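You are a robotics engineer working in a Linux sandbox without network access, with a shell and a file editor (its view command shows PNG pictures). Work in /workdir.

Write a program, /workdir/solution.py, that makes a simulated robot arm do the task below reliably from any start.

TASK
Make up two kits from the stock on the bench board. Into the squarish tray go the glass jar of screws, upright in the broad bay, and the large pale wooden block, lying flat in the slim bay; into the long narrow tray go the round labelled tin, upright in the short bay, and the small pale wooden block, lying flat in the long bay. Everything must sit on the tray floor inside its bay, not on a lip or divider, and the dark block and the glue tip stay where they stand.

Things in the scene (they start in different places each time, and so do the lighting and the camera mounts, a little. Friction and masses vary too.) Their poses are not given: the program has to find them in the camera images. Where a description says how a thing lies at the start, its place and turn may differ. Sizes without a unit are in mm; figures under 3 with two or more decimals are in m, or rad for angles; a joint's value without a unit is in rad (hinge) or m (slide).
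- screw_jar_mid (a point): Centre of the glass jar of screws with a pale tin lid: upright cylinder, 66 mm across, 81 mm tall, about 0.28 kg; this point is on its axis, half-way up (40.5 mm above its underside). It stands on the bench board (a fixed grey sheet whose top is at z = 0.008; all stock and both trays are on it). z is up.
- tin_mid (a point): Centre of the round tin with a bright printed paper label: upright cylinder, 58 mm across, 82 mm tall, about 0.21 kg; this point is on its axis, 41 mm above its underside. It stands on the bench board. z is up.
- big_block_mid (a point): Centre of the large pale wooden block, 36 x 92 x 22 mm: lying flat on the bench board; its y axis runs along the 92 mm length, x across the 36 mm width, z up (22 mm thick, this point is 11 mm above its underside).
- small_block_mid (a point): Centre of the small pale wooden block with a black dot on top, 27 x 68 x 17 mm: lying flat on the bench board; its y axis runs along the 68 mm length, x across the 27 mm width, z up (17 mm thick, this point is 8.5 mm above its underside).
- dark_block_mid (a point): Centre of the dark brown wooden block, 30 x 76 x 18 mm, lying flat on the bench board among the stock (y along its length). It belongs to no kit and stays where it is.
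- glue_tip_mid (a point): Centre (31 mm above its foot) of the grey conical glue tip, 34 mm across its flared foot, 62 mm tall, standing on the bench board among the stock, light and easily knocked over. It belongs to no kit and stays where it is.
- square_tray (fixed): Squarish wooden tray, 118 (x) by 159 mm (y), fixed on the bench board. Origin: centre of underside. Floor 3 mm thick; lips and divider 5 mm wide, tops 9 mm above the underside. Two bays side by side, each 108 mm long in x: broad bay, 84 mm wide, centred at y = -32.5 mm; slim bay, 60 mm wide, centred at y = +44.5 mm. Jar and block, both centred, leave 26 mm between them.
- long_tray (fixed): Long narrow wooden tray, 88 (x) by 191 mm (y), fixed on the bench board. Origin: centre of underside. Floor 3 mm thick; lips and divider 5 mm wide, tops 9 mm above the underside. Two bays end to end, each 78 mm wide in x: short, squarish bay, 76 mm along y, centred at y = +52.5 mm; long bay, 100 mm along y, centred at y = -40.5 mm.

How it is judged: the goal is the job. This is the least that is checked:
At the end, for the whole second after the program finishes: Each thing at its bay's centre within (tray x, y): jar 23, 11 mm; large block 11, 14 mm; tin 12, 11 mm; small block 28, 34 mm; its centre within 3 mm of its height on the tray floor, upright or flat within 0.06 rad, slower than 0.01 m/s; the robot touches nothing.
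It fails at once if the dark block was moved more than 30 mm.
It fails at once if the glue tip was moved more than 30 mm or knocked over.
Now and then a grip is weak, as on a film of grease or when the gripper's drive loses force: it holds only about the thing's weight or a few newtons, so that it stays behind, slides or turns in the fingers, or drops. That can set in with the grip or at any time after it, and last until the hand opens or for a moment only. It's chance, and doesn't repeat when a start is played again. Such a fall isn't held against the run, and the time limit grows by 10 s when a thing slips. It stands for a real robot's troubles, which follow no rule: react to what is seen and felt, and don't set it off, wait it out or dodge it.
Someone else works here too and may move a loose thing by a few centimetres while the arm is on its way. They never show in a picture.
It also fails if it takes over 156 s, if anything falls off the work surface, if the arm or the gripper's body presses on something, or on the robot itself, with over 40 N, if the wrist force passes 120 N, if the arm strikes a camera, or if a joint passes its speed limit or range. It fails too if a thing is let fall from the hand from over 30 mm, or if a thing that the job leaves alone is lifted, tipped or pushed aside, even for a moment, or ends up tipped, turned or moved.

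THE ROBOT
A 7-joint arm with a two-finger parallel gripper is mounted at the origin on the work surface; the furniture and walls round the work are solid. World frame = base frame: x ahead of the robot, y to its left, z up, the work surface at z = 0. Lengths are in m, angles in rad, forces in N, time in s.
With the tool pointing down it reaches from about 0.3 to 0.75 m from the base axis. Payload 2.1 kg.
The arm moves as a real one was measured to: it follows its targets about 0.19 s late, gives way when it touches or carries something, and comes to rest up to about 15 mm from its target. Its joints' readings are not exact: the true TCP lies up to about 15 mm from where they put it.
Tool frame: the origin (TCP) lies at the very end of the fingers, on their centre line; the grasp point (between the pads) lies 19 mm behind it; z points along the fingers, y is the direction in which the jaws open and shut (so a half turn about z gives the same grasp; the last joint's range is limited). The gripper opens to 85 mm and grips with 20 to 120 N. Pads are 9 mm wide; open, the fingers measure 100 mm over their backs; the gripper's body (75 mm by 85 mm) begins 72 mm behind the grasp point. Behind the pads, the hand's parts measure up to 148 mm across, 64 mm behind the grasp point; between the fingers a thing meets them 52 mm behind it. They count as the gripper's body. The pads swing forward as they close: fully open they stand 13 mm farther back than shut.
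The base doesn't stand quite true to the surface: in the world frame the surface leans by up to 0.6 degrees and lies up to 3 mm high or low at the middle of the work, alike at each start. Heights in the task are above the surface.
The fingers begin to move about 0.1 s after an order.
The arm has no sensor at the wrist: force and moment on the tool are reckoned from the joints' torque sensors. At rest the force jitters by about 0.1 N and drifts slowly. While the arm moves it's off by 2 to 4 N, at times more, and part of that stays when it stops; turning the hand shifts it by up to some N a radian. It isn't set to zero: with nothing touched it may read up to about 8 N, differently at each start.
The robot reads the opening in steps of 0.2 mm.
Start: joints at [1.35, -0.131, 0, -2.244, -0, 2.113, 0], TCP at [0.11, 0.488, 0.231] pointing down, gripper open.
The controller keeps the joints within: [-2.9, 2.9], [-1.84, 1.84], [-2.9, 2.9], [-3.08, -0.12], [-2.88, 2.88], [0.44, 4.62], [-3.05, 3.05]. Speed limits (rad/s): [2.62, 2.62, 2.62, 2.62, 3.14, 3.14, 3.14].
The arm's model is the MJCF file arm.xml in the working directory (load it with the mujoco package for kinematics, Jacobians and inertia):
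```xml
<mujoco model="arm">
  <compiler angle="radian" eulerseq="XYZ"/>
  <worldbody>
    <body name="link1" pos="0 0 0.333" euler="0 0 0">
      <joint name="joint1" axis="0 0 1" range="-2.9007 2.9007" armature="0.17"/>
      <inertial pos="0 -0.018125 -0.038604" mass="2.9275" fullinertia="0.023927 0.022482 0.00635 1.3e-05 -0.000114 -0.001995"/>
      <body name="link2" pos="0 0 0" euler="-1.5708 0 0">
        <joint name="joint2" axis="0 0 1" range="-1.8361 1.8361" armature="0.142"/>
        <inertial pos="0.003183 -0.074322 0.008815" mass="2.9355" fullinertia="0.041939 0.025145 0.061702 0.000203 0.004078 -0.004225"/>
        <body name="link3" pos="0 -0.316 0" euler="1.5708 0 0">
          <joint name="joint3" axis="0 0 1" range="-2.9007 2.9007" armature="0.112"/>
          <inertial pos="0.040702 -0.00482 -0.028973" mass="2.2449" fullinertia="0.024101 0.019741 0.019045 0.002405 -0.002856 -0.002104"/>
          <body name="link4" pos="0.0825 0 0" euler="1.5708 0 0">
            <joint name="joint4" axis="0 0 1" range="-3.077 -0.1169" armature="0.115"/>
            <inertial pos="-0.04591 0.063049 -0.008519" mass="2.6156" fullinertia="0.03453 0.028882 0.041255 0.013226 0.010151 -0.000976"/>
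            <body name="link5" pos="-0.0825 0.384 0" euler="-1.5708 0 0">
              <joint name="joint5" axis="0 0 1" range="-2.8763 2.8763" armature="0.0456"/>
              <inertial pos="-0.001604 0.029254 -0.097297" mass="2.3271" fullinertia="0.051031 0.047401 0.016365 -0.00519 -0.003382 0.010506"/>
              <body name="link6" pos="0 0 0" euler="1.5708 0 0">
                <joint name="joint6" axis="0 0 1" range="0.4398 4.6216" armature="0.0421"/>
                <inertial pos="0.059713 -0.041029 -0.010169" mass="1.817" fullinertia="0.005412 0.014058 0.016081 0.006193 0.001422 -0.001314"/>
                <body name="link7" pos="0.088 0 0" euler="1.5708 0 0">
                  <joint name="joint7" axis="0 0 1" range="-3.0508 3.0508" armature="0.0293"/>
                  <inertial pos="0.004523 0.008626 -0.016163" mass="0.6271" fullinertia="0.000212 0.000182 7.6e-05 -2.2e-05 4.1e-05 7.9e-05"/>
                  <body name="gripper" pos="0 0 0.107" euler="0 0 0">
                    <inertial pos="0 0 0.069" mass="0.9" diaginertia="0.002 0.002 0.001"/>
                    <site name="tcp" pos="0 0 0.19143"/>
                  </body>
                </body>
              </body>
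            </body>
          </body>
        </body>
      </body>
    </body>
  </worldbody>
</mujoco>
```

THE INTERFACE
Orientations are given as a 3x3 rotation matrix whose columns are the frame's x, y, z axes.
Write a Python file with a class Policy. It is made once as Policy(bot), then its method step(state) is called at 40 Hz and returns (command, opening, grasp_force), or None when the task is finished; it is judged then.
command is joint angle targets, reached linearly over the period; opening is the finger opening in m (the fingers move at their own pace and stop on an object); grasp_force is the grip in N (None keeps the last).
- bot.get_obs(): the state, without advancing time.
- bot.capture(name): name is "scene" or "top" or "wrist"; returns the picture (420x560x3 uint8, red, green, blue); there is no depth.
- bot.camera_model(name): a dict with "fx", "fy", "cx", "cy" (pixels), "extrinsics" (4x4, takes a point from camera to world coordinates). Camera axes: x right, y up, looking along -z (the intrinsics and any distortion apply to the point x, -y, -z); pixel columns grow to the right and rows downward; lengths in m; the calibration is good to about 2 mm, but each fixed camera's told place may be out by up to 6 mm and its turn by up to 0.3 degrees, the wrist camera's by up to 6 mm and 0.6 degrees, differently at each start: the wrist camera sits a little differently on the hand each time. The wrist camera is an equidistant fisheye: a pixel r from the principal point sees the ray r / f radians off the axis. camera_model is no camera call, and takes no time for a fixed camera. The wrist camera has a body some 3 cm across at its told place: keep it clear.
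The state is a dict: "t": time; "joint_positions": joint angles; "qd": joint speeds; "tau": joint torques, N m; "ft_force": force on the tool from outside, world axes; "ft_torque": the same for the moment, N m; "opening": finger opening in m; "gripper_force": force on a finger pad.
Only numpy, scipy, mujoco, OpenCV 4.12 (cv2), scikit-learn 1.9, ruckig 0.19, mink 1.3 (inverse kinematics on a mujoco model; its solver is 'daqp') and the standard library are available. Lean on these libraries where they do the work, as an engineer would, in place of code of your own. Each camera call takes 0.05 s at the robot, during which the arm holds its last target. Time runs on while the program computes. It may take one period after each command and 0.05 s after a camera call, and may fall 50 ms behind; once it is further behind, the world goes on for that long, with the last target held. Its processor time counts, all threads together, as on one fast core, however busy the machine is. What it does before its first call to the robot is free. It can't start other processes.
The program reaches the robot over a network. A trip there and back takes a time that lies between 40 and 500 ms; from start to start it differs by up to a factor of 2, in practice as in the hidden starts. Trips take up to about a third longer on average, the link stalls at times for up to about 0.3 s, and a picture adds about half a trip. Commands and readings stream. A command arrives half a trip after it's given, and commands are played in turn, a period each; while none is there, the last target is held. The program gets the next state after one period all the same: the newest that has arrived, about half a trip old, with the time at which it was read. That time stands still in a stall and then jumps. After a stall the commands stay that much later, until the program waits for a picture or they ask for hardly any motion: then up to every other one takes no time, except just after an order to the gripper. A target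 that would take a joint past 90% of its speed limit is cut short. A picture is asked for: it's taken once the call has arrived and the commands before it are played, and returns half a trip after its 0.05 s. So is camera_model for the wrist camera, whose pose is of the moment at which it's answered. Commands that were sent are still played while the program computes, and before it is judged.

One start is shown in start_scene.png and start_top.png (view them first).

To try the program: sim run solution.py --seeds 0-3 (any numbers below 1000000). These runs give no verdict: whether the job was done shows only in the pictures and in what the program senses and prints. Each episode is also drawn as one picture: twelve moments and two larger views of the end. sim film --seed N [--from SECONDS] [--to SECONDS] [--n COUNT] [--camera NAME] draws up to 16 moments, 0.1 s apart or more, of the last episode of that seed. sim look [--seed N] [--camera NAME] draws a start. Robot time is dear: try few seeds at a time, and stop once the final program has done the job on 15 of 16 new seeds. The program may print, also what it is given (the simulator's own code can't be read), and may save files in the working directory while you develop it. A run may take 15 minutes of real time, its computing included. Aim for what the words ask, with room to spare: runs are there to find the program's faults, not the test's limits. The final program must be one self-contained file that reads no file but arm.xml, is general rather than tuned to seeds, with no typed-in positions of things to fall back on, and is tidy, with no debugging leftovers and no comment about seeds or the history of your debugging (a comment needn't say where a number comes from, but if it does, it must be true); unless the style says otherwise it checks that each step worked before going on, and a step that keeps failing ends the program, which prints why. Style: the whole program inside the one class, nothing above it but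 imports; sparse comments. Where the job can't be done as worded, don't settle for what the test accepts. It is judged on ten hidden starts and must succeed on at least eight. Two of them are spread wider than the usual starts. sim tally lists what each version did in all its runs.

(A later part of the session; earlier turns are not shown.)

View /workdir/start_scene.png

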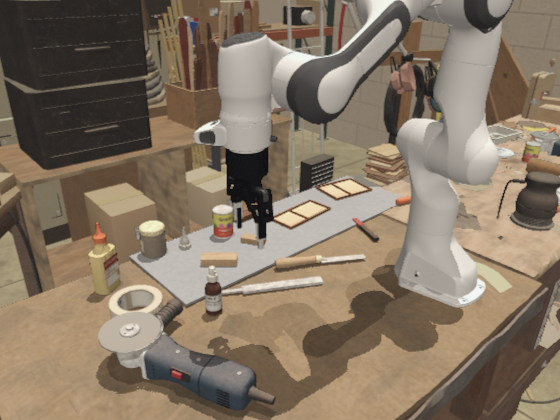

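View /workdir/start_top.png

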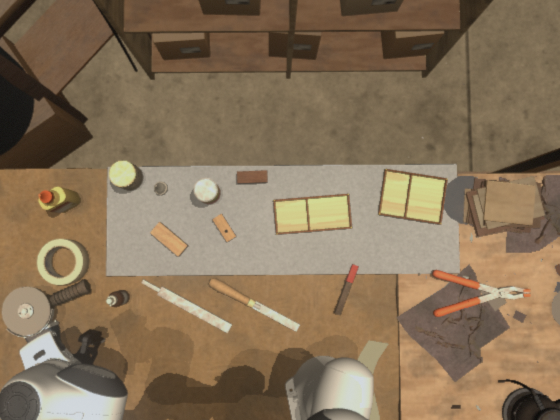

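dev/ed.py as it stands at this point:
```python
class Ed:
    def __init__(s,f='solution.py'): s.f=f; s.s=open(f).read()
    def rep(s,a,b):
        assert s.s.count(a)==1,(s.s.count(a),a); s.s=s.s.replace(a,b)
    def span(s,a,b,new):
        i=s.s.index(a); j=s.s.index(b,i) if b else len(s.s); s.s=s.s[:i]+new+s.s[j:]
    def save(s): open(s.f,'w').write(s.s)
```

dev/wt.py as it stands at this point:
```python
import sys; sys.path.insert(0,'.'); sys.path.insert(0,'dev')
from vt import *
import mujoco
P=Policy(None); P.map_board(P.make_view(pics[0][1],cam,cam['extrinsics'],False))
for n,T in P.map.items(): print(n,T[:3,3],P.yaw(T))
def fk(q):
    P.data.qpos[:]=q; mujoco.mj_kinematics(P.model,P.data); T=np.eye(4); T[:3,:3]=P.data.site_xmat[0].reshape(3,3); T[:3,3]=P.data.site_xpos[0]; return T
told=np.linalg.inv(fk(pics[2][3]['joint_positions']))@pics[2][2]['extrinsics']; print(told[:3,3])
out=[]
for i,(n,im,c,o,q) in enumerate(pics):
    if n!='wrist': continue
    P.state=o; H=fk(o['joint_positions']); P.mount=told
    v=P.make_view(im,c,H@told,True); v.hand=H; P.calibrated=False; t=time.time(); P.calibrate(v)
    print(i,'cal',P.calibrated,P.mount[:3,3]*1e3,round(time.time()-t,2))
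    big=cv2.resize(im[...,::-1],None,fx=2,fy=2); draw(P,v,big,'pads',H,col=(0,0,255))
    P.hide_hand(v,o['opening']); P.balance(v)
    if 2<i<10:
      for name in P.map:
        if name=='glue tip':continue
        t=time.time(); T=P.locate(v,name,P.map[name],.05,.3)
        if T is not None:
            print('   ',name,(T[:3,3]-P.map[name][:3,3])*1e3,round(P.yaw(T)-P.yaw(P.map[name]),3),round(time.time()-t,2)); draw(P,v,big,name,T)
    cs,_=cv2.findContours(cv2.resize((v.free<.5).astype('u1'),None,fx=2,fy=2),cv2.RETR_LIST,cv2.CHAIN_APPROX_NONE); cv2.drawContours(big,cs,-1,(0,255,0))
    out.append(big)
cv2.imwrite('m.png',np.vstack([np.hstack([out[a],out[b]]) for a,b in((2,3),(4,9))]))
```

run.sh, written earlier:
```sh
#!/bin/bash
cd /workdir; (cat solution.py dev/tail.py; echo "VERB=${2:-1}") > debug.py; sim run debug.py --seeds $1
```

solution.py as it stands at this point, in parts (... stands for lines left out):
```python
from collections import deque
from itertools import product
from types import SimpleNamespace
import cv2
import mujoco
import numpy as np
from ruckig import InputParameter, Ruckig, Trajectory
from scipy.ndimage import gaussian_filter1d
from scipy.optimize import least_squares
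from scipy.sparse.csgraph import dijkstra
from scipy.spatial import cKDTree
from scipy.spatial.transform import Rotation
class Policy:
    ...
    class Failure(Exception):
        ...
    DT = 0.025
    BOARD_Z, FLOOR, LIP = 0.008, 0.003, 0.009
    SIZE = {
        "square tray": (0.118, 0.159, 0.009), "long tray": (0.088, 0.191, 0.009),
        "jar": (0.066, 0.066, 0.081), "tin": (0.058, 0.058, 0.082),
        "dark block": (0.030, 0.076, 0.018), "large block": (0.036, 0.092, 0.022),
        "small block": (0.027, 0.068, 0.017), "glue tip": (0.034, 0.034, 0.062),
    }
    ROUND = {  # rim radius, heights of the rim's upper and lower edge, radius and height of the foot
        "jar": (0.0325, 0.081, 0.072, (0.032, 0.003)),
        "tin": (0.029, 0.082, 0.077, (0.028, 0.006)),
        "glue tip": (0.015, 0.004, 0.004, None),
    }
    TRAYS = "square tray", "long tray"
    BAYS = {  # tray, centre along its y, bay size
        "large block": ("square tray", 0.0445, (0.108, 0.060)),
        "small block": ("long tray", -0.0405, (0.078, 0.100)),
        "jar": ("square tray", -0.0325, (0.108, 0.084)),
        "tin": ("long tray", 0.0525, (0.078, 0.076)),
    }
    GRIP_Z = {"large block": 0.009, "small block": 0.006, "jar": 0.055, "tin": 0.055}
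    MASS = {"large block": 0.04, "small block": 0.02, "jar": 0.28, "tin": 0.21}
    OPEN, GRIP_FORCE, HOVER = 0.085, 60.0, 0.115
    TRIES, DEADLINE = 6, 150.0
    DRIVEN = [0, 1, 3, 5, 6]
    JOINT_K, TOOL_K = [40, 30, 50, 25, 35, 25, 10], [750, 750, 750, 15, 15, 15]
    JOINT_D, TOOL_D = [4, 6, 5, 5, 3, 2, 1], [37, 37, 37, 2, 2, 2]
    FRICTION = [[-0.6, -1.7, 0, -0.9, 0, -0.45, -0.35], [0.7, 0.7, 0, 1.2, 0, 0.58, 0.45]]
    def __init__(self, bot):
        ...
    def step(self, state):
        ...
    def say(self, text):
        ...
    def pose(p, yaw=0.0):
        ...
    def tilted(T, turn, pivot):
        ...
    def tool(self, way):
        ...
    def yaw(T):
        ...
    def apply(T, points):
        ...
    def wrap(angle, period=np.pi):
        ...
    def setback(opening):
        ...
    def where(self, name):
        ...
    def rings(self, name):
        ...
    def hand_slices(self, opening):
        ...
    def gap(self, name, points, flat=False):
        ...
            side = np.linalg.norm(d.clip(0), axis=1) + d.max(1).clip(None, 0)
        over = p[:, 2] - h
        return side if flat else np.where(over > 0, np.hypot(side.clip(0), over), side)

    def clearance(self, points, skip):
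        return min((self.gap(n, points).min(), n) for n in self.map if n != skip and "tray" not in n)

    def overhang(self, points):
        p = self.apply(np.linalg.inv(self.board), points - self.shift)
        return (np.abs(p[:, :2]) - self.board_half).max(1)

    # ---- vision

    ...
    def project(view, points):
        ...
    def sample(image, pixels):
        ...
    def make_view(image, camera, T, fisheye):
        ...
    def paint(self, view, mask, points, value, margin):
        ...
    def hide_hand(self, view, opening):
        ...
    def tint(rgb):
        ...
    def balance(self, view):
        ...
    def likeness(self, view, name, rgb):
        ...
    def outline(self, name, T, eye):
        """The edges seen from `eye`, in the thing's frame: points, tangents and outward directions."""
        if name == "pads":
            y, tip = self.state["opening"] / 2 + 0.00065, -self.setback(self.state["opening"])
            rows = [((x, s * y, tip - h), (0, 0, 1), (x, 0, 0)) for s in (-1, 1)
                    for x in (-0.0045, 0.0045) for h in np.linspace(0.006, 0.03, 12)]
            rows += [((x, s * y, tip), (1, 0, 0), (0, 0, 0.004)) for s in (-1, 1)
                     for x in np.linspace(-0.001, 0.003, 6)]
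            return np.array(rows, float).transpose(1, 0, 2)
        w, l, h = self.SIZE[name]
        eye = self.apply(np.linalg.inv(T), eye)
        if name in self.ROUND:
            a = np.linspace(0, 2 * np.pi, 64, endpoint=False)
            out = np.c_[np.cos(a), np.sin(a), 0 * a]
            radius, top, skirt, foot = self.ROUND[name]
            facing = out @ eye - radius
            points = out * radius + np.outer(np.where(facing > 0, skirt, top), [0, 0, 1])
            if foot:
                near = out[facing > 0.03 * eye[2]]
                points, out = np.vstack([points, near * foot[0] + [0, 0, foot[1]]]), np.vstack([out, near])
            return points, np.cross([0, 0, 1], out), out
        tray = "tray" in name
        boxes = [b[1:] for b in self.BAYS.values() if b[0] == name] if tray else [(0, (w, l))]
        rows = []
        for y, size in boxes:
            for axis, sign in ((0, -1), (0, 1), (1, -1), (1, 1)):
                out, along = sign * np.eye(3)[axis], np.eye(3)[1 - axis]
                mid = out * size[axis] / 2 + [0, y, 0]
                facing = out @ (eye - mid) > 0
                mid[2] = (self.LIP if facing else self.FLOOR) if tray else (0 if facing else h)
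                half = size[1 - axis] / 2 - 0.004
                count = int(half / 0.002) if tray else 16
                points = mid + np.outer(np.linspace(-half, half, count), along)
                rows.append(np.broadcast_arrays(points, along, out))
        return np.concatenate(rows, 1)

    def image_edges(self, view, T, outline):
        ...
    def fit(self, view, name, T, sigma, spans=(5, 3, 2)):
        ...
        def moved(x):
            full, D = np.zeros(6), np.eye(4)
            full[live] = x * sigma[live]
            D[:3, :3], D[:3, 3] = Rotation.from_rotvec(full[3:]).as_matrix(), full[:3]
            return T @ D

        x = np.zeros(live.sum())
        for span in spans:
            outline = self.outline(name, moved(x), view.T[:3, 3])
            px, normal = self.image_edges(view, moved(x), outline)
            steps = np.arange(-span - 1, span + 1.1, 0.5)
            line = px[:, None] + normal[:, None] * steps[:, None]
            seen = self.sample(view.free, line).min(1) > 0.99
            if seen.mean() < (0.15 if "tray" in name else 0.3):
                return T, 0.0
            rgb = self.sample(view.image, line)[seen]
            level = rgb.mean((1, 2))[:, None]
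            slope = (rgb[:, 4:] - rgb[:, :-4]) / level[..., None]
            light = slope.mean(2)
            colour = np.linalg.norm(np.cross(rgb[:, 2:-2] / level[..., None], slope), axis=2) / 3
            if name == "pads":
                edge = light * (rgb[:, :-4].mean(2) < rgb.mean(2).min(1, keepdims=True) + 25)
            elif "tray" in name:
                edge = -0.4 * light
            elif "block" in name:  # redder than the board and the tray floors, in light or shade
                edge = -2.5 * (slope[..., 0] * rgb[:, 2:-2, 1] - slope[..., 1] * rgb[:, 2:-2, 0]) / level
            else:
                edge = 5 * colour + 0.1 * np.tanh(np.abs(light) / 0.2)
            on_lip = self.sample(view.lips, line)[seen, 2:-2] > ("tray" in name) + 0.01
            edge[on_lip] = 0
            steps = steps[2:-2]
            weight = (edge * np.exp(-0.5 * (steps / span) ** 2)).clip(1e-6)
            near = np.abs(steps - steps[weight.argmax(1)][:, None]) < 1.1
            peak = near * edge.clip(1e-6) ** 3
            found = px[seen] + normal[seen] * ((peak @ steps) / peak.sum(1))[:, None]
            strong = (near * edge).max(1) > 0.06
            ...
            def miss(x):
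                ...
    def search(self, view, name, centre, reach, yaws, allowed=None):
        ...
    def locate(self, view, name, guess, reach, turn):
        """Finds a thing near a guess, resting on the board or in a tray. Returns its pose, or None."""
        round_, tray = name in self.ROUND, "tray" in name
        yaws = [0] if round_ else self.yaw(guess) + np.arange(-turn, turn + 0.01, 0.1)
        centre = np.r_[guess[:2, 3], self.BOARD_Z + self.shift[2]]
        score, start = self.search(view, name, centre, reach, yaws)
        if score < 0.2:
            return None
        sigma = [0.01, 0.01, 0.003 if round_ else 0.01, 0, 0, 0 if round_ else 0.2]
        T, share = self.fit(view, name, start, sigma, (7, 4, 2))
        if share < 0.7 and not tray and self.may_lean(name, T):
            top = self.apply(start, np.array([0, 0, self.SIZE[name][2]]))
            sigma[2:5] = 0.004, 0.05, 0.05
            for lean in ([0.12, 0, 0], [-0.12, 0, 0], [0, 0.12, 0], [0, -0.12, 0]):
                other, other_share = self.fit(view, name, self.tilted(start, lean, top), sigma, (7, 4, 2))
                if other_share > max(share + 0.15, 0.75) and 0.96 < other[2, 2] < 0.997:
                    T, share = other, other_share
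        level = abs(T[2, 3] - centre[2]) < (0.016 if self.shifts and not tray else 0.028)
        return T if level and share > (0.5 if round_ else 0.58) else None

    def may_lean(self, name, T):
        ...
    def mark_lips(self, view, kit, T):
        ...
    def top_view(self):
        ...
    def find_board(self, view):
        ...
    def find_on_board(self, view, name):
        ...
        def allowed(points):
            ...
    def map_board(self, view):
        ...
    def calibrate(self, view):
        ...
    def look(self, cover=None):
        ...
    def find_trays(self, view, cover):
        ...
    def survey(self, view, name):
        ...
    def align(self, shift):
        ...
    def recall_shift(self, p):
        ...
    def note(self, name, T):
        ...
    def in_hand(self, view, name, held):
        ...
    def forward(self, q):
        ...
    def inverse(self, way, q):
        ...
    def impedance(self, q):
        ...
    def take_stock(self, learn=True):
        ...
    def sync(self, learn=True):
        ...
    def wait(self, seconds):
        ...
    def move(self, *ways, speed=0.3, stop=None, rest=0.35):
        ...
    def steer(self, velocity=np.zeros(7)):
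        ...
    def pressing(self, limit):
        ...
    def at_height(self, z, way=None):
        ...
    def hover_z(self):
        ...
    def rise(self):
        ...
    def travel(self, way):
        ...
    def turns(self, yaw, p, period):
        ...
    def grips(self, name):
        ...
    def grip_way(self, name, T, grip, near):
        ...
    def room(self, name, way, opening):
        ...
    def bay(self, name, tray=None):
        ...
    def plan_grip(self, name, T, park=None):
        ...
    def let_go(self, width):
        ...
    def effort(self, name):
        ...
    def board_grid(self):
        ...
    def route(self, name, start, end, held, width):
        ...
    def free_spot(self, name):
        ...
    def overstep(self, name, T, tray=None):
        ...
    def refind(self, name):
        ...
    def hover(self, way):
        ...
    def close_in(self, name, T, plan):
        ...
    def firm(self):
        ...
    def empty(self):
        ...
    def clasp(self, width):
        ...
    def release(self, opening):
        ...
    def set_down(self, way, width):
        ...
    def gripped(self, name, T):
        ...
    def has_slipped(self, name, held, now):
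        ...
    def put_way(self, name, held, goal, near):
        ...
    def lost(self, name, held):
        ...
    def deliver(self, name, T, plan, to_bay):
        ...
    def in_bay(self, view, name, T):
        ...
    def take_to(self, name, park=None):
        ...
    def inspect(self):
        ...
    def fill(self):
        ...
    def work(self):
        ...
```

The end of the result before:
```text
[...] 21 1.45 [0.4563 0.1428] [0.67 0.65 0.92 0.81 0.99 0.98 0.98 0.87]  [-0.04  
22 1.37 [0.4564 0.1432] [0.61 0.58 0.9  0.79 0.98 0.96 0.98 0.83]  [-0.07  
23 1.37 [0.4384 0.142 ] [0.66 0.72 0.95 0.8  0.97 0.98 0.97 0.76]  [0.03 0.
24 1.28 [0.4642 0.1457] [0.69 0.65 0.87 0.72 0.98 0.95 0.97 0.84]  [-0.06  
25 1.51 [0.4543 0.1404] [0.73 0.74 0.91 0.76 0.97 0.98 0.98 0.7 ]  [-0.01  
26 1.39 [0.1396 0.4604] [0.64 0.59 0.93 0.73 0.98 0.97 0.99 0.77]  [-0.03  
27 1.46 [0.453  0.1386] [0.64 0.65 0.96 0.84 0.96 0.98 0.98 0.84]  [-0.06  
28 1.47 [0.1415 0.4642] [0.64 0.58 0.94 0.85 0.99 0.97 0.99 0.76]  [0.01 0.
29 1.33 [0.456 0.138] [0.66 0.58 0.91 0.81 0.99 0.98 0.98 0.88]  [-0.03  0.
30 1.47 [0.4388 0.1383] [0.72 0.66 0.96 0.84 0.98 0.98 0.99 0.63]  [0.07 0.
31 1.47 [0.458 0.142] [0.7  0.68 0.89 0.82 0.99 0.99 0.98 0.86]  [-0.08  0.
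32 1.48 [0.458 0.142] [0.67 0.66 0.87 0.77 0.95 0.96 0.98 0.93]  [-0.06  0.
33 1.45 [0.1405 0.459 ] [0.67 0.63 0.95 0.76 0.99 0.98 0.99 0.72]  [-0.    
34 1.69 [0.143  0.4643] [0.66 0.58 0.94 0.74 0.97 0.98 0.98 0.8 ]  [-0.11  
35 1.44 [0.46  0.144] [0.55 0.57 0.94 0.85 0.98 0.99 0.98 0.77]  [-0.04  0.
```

```bash
cd /workdir; python - <<'E'
import sys; sys.path.insert(0,'dev')
from ed import Ed
e=Ed()
e.rep("mid = out * size[axis] / 2 + [0, y, 0]","mid = out * (size[axis] / 2 + 0.0007 * tray) + [0, y, 0]  # bright floors look a little larger")
e.save()
E
cp m.png m2.png; python dev/replay.py b:1,3,7,8,9,39,40,54:L a:7,22:L a:14,29:S b:38:T b:39,46,48:J | cut -d' ' -f2-
```

View /workdir/m2.png

View /workdir/m.png

```text
1 ['s0.99', 100] (array([413.1, 218.6,   9.5]), array([0., 0.]), np.float64(370.5)) {'long tray': 17}
3 ['s0.99', 100] (array([411.9, 220.7,  10.3]), array([0., 0.]), np.float64(371.7)) {'long tray': 16}
7 ['s0.71', 96] (array([ 475.6, -171. ,   12.6]), array([0., 0.]), np.float64(-7.5)) {'square tray': 12}
8 ['s0.71', 98] (array([ 476.2, -173.5,   17.6]), array([0., 0.]), np.float64(-7.9)) {'square tray': 18}
9 ['s0.68', 100] (array([ 476.6, -171.7,   18.1]), array([0., 0.]), np.float64(-8.0)) {'square tray': 18}
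39 ['s0.75', 100] (array([ 473. , -174. ,   18.4]), array([0., 0.]), np.float64(-7.4)) {'square tray': 16}
40 ['s0.71', 94] (array([ 476.1, -173.8,   19.5]), array([0., 0.]), np.float64(-7.3)) {'square tray': 18}
54 ['s0.69', 96] (array([ 476.1, -173.2,   16.8]), array([0., 0.]), np.float64(-7.6)) {'square tray': 19}
7 ['s0.63', 38, 45, 34, 47, 35] None {'square tray': 17}
22 ['s0.66', 93] (array([ 433.5, -132.2,   15.7]), array([0., 0.]), np.float64(-6.7)) {'square tray': 14}
14 ['s0.93', 89] (array([424. ,  33. ,  14.6]), array([0., 0.]), np.float64(-15.4)) {'long tray': 13}
29 ['s0.92', 94] (array([426.1,  35.7,  16.8]), array([0., 0.]), np.float64(-15.8)) {'long tray': 15}
38 ['s0.74', 86] (array([490.1, 108.4,  17. ]), array([0., 0.]), np.float64(-6.7)) {'long tray': 16}
39 ['s0.79', 87] (array([ 462.2, -252.1,   17.3]), array([0., 0.]), np.float64(-8.0)) {'square tray': 16}
46 ['s0.58', 84] (array([ 458. , -239.7,   18. ]), array([0., 0.]), np.float64(-1.1)) {'square tray': 16}
48 ['s0.71', 70] (array([ 458.4, -238.5,   18.1]), array([0., 0.]), np.float64(-1.3)) {'square tray': 16}
```

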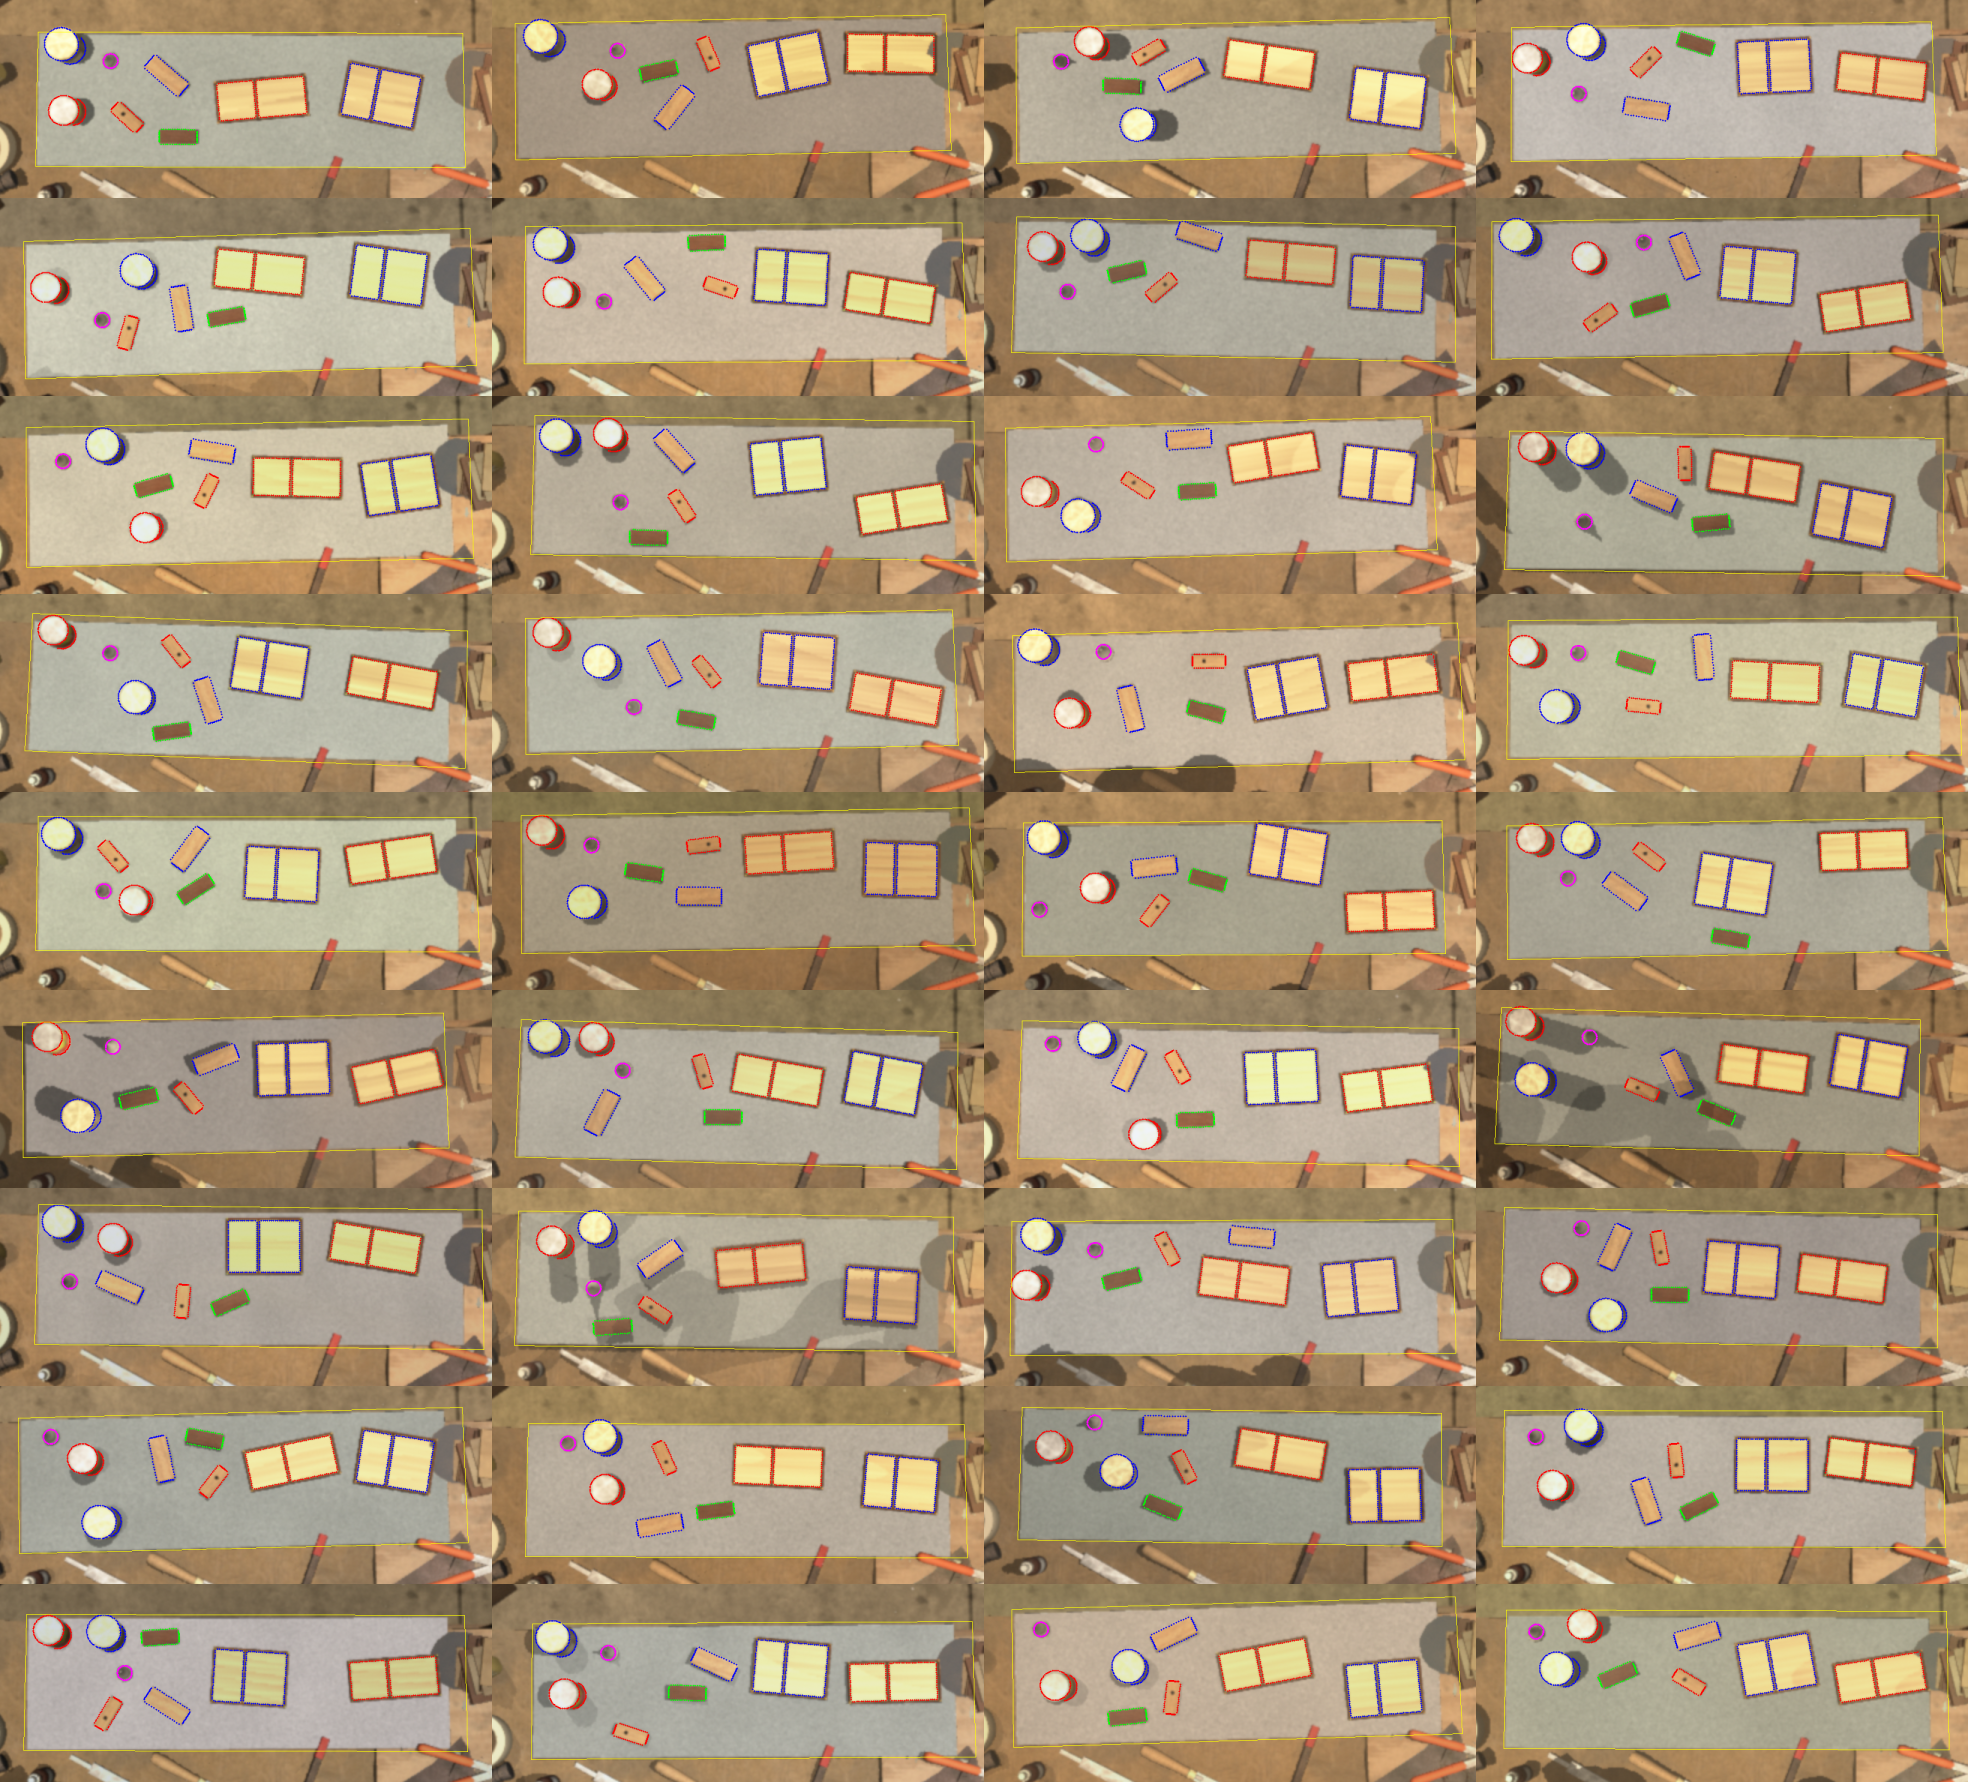

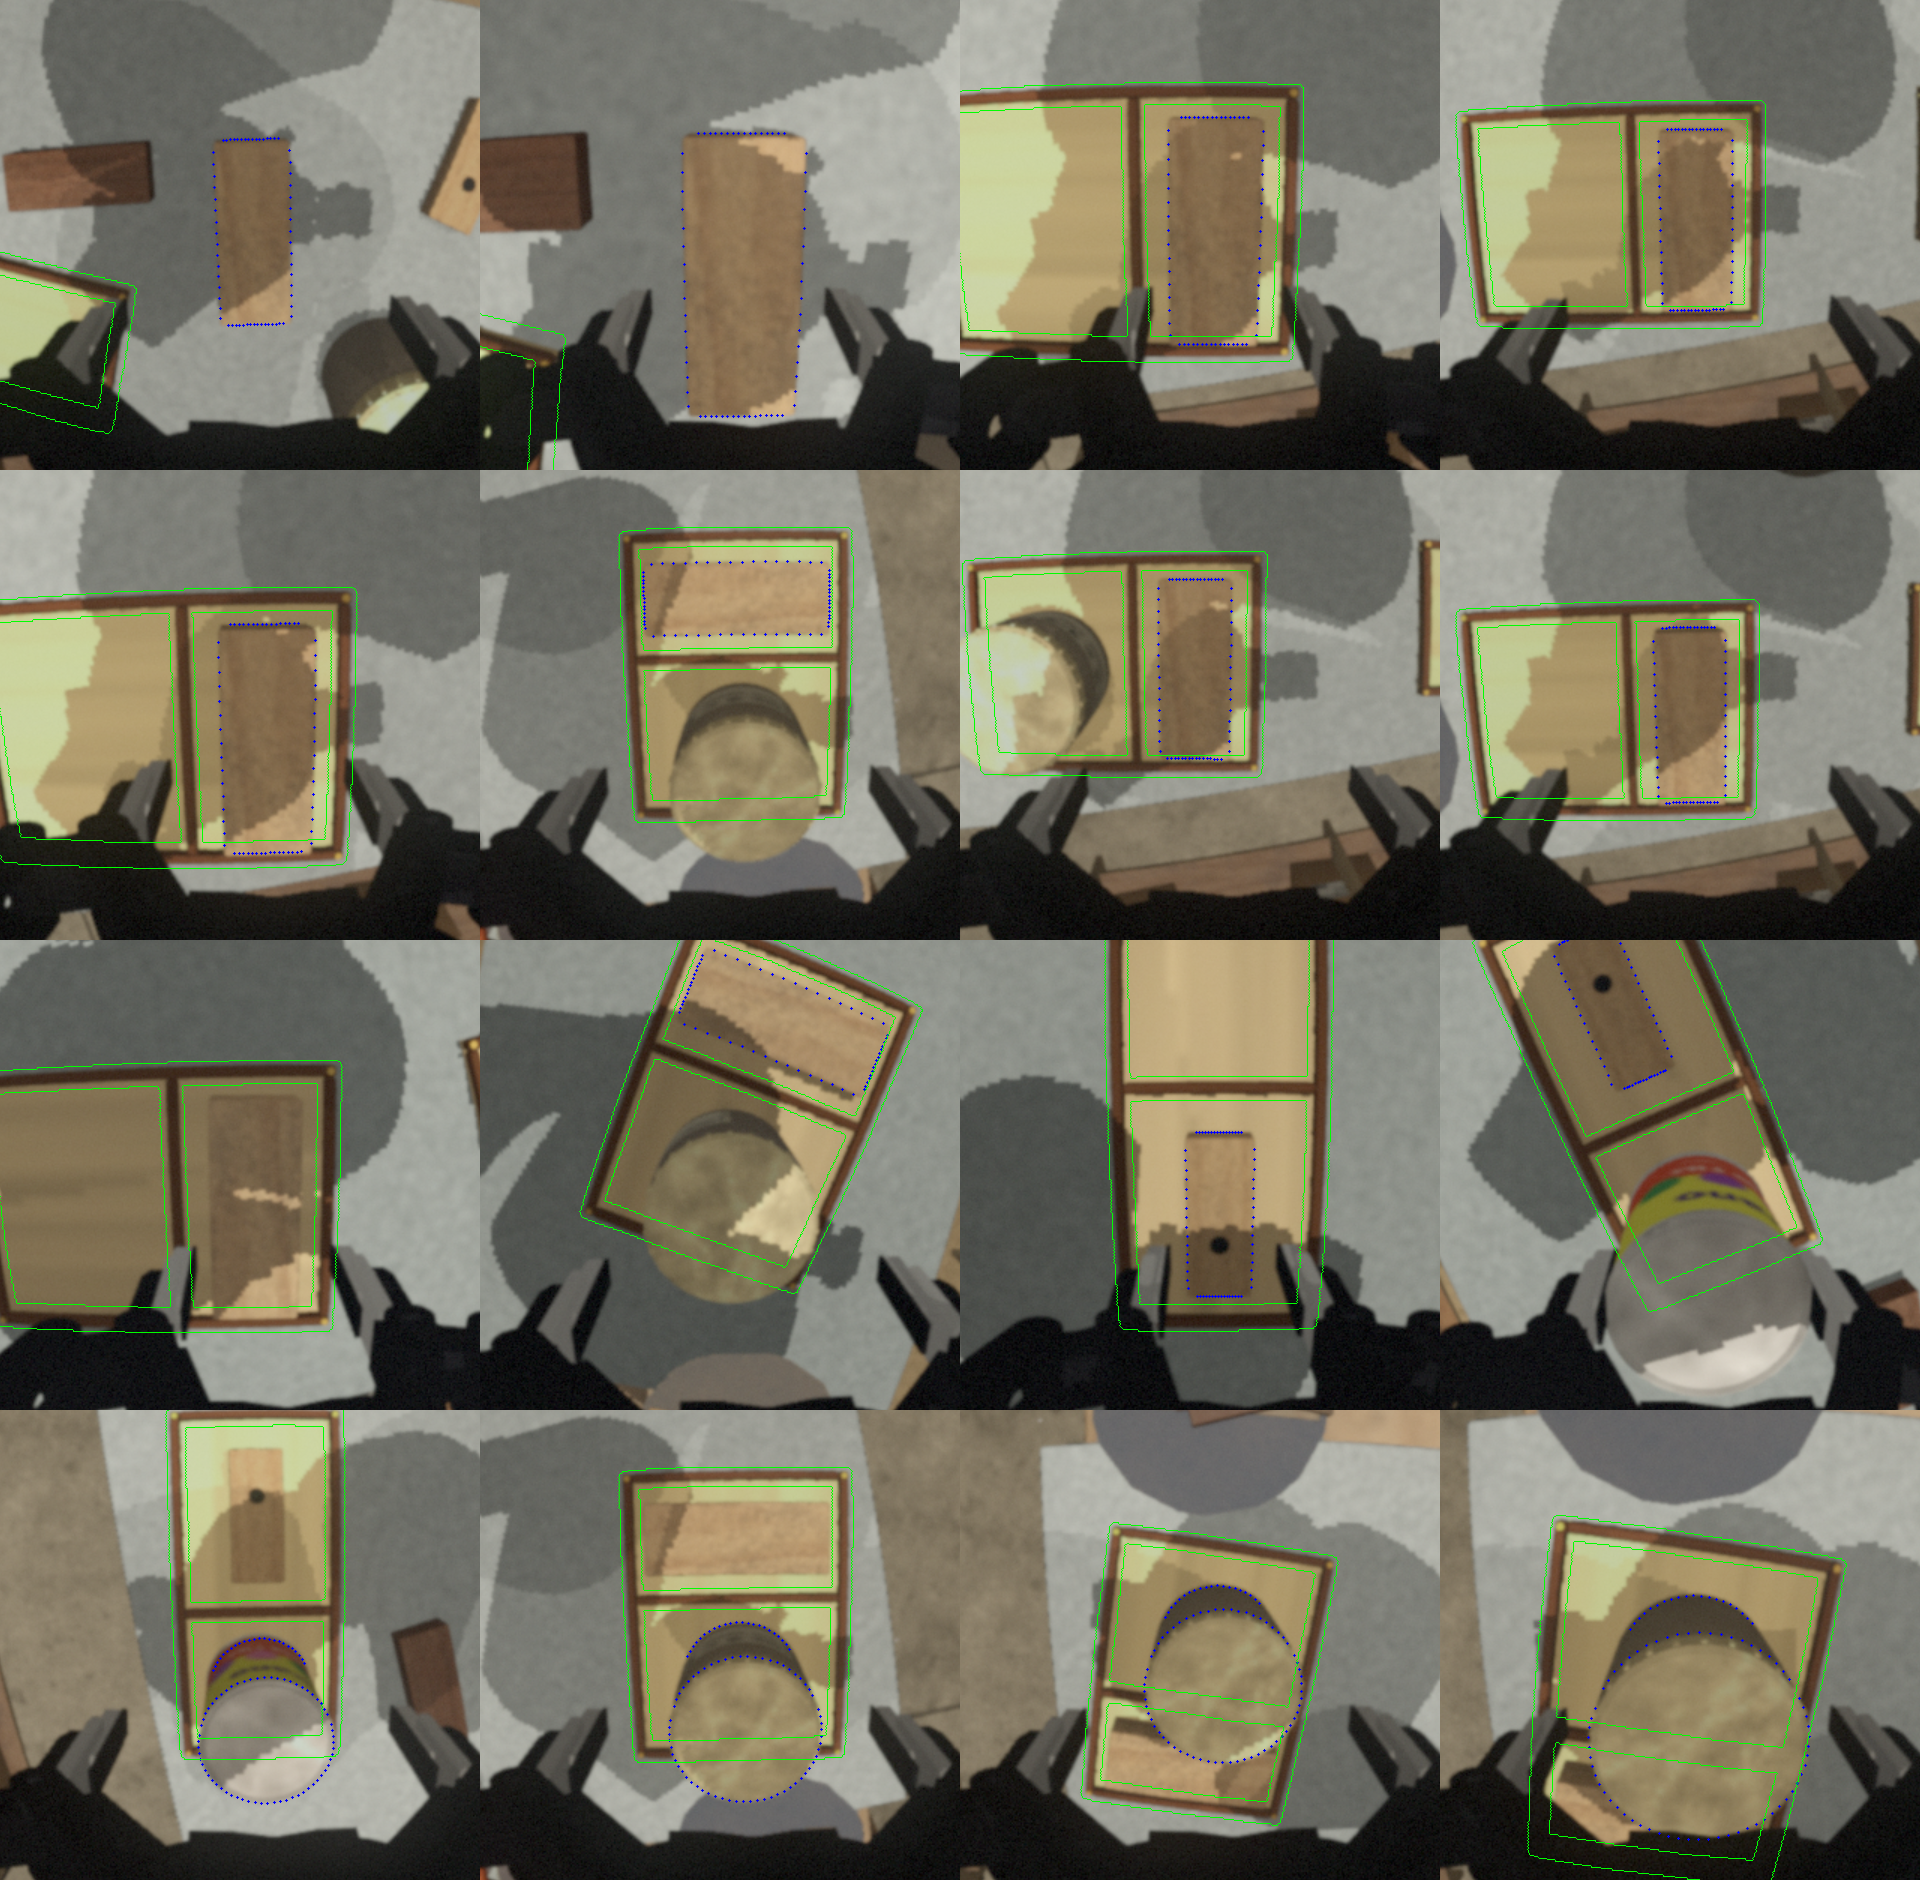

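```bash
cd /workdir; python - <<'E'
import sys; sys.path.insert(0,'dev')
from ed import Ed
e=Ed(); rep,span=e.rep,e.span
rep("rgb = self.sample(view.image, line)[seen]","""tangent = (normal[:, ::-1] * [1, -1])[:, None]
            rgb = np.mean([self.sample(view.image, line + k * tangent)[seen] for k in (-2, -1, 0, 1, 2)], 0)""")
rep("slope[..., 1] * rgb[:, 2:-2, 0]) / level\n","slope[..., 1] * rgb[:, 2:-2, 0]) / level\n                edge += 0.04 * np.tanh(np.abs(light) / 0.1)\n")
rep("max(1) > 0.06","max(1) > 0.05")
rep("score, start = self.search(view, name, centre, reach, yaws)","score, start = self.search(view, name, centre, reach, yaws, None if tray else lambda p: self.vacant(name, p))")
rep("    def overhang(self",'''    def vacant(self, name, points):
        return np.all([self.gap(n, points, flat=True) > 0.002 for n in self.map
                       if n != name and n not in self.TRAYS], 0)

    def overhang(self''')
e.save()
E
python dev/replay.py b:1,3,7,8,9,39,40,54:L a:7,22:L a:14,29:S b:38:T b:39,46,48:J | cut -d' ' -f2-;python dev/wt.py 2>&1| tail -3; time dev/run.sh 2-5 0
```

```text
1 ['s0.99', 100] (array([413. , 218.5,   9.6]), array([0., 0.]), np.float64(370.4)) {'long tray': 17}
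3 ['s0.99', 100] (array([411.8, 220.7,  10.4]), array([0., 0.]), np.float64(371.7)) {'long tray': 17}
7 ['s0.71', 98] (array([ 475.5, -171. ,   12.9]), array([0., 0.]), np.float64(-7.4)) {'square tray': 12}
8 ['s0.71', 100] (array([ 476. , -173.5,   18.3]), array([0., 0.]), np.float64(-7.7)) {'square tray': 18}
9 ['s0.68', 100] (array([ 476.5, -171.7,   18.5]), array([0., 0.]), np.float64(-7.9)) {'square tray': 18}
39 ['s0.75', 100] (array([ 473. , -173.9,   18.6]), array([0., 0.]), np.float64(-7.4)) {'square tray': 16}
40 ['s0.71', 83] (array([ 476. , -173.7,   12.9]), array([0., 0.]), np.float64(-7.2)) {'square tray': 18}
54 ['s0.69', 100] (array([ 476.1, -173.2,   17.8]), array([0., 0.]), np.float64(-7.5)) {'square tray': 19}
7 ['s0.63', 55, 57, 53, 52, 50] None {'square tray': 17}
22 ['s0.66', 93] (array([ 433.3, -132.1,   16. ]), array([0., 0.]), np.float64(-6.6)) {'square tray': 14}
14 ['s0.93', 100] (array([424. ,  33. ,  14.7]), array([0., 0.]), np.float64(-15.4)) {'long tray': 13}
29 ['s0.92', 98] (array([425.9,  35.7,  17.2]), array([0., 0.]), np.float64(-15.8)) {'long tray': 15}
38 ['s0.73', 86] (array([490.1, 108.4,  16.9]), array([0., 0.]), np.float64(-6.7)) {'long tray': 16}
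39 ['s0.79', 94] (array([ 462.2, -252.1,   17.2]), array([0., 0.]), np.float64(-8.0)) {'square tray': 16}
46 ['s0.58', 83] (array([ 457.8, -239.5,   17.7]), array([0., 0.]), np.float64(-0.9)) {'square tray': 16}
48 ['s0.71', 66, 75, 84, 66, 86] (array([ 458.3, -238.4,   17.7]), array([0., 0.]), np.float64(-1.1)) {'square tray': 16}
12 cal False [ -67.9863    4.9394 -171.3364] 0.4
13 cal False [ -67.9863    4.9394 -171.3364] 0.42
14 cal False [ -67.9863    4.9394 -171.3364] 0.44
seed 2: ran (76.11 s, 1.46 s of it while the program computed)
  peaks (forces smoothed over 0.04 s; joint_speed as a share of its limit): {'wrist_N': 14.75, 'joint_speed': 0.56}; upsets: ['screw_jar was moved 19 mm at 3.4 s']
  printed:
       cal 1.0 [ -68.     4.9 -171.3] [ -73.     6.9 -173. ]
       grip large block 0 0.036 0.058 yaw 2.01 -0.17 gap 28 small block
       lift 38
       overstep large block -4.8
      19.8 s  the large block is in its bay
       grip small block 0 0.027 0.049 yaw -1.06 -1.75 gap 42 dark block
       lift 38
       overstep small block -15.9
      35.1 s  the small block is in its bay
       grip jar 0 0.066 0.085 yaw -1.57 -1.34 gap 44 dark block
       lift 38
       overstep jar -8.0
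      52.4 s  the jar is in its bay
       grip tin 0 0.058 0.08 yaw -1.18 0.21 gap 36 dark block
       lift 38
      64.5 s  the tin has shifted in the fingers
       overstep tin -5.7
      69.2 s  the tin is in its bay
       overstep tin -4.8
       overstep small block -15.4
       overstep jar -7.5
       overstep large block -5.5
      74.6 s  both kits are made up
    tag 8005 friction [[-0.71, -2.31, 0.0, -0.8, 0.0, -0.65, -0.35], [1.68, 0.29, 0.0, 1.84, 0.0, 0.99, 0.44]]
seed 3: ran (76.69 s, 1.59 s of it while the program computed)
  peaks (forces smoothed over 0.04 s; joint_speed as a share of its limit): {'wrist_N': 13.27, 'joint_speed': 0.65}; upsets: ['screw_jar was moved 25 mm at 2.7 s']
  printed:
       cal 1.0 [ -68.     4.9 -171.3] [ -68.4    5.9 -169.5]
       grip large block 0 0.036 0.058 yaw 1.41 0.03 gap 40 small block
       lift 38
       overstep large block -6.9
      17.4 s  the large block is in its bay
       grip small block 0 0.027 0.049 yaw -0.8 -1.71 gap 52 jar
       lift 38
       weak True 25.98 15.3 0.026082
       weak False 26.32 63.9 0.023058000000000002
       overstep small block -14.9
      35.2 s  the small block is in its bay
       grip jar 0 0.066 0.085 yaw -1.57 -1.54 gap 35 glue tip
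       lift 38
       overstep jar -7.8
      51.7 s  the jar is in its bay
       grip tin 0 0.058 0.08 yaw -1.18 0.26 gap 48 small block
       lift 38
       overstep tin -7.3
      69.4 s  the tin is in its bay
       overstep tin -7.8
       overstep small block -14.7
       overstep jar -8.1
       overstep large block -7.3
      75.2 s  both kits are made up
    tag 785 friction [[-1.03, -2.03, 0.0, 0.19, 0.0, -0.55, -0.34], [1.44, 0.06, 0.0, 1.65, 0.0, 0.92, 0.41]]
seed 4: ran (67.32 s, 1.55 s of it while the program computed)
  peaks (forces smoothed over 0.04 s; joint_speed as a share of its limit): {'wrist_N': 17.07, 'joint_speed': 0.33}
  printed:
       cal 0.72 [ -68.     4.9 -171.3] [ -61.6    1.9 -163.1]
       grip large block -0.01 0.036 0.058 yaw 0.15 -0.17 gap 25 jar
       lift 38
       weak True 8.39 0.0 0.037233
       weak False 8.72 62.4 0.033453000000000004
       overstep large block -6.9
      19.5 s  the large block is in its bay
       cal 0.9 [ -61.6    1.9 -163.1] [ -67.2    6.1 -178. ]
      28.9 s  the fingers didn't get round the small block
      36.8 s  the fingers didn't get round the small block
      42.2 s  the fingers didn't get round the small block
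      48.9 s  the fingers didn't get round the small block
      58.1 s  the fingers didn't get round the small block
      65.8 s  the fingers didn't get round the small block
    Stopped: the small block couldn't be placed in 6 tries
    tag 8959 friction [[-0.49, -2.29, 0.0, -0.17, 0.0, -0.38, -0.33], [1.7, 1.07, 0.0, 1.7, 0.0, 0.87, 0.44]]
seed 5: ran (88.08 s, 1.32 s of it while the program computed)
  peaks (forces smoothed over 0.04 s; joint_speed as a share of its limit): {'wrist_N': 13.41, 'joint_speed': 0.65}
  printed:
       cal 1.0 [ -68.     4.9 -171.3] [ -64.3    7.3 -174.3]
       9.5 s  the fingers didn't get round the large block
       grip large block 0 0.036 0.058 yaw 0.68 -0.09 gap 37 glue tip
       lift 38
       overstep large block -5.1
      23.9 s  the large block is in its bay
       grip small block 0 0.027 0.049 yaw -1.91 -1.76 gap 49 dark block
       lift 38
       overstep small block -13.9
      41.5 s  the small block is in its bay
       grip jar 0 0.066 0.085 yaw -0.79 -0.88 gap 35 tin
       lift 38
       overstep jar -8.9
      62.0 s  the jar is in its bay
       grip tin 0 0.058 0.08 yaw -0.79 0.21 gap 39 glue tip
       lift 38
       overstep tin -6.7
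      80.8 s  the tin is in its bay
       overstep tin -6.3
       overstep small block -13.4
       overstep jar -8.9
       overstep large block -4.5
      86.6 s  both kits are made up
    tag 1504 friction [[-1.04, -1.6, 0.0, -0.39, 0.0, -0.53, -0.35], [1.38, 0.14, 0.0, 1.98, 0.0, 0.83, 0.45]]
seed 2 drawn, picture: /workdir/pics/film_11_2.png
seed 3 drawn, picture: /workdir/pics/film_11_3.png
seed 4 drawn, picture: /workdir/pics/film_11_4.png
seed 5 drawn, picture: /workdir/pics/film_11_5.png
4 run

real	3m40.326s
user	0m0.062s
sys	0m0.030s
```

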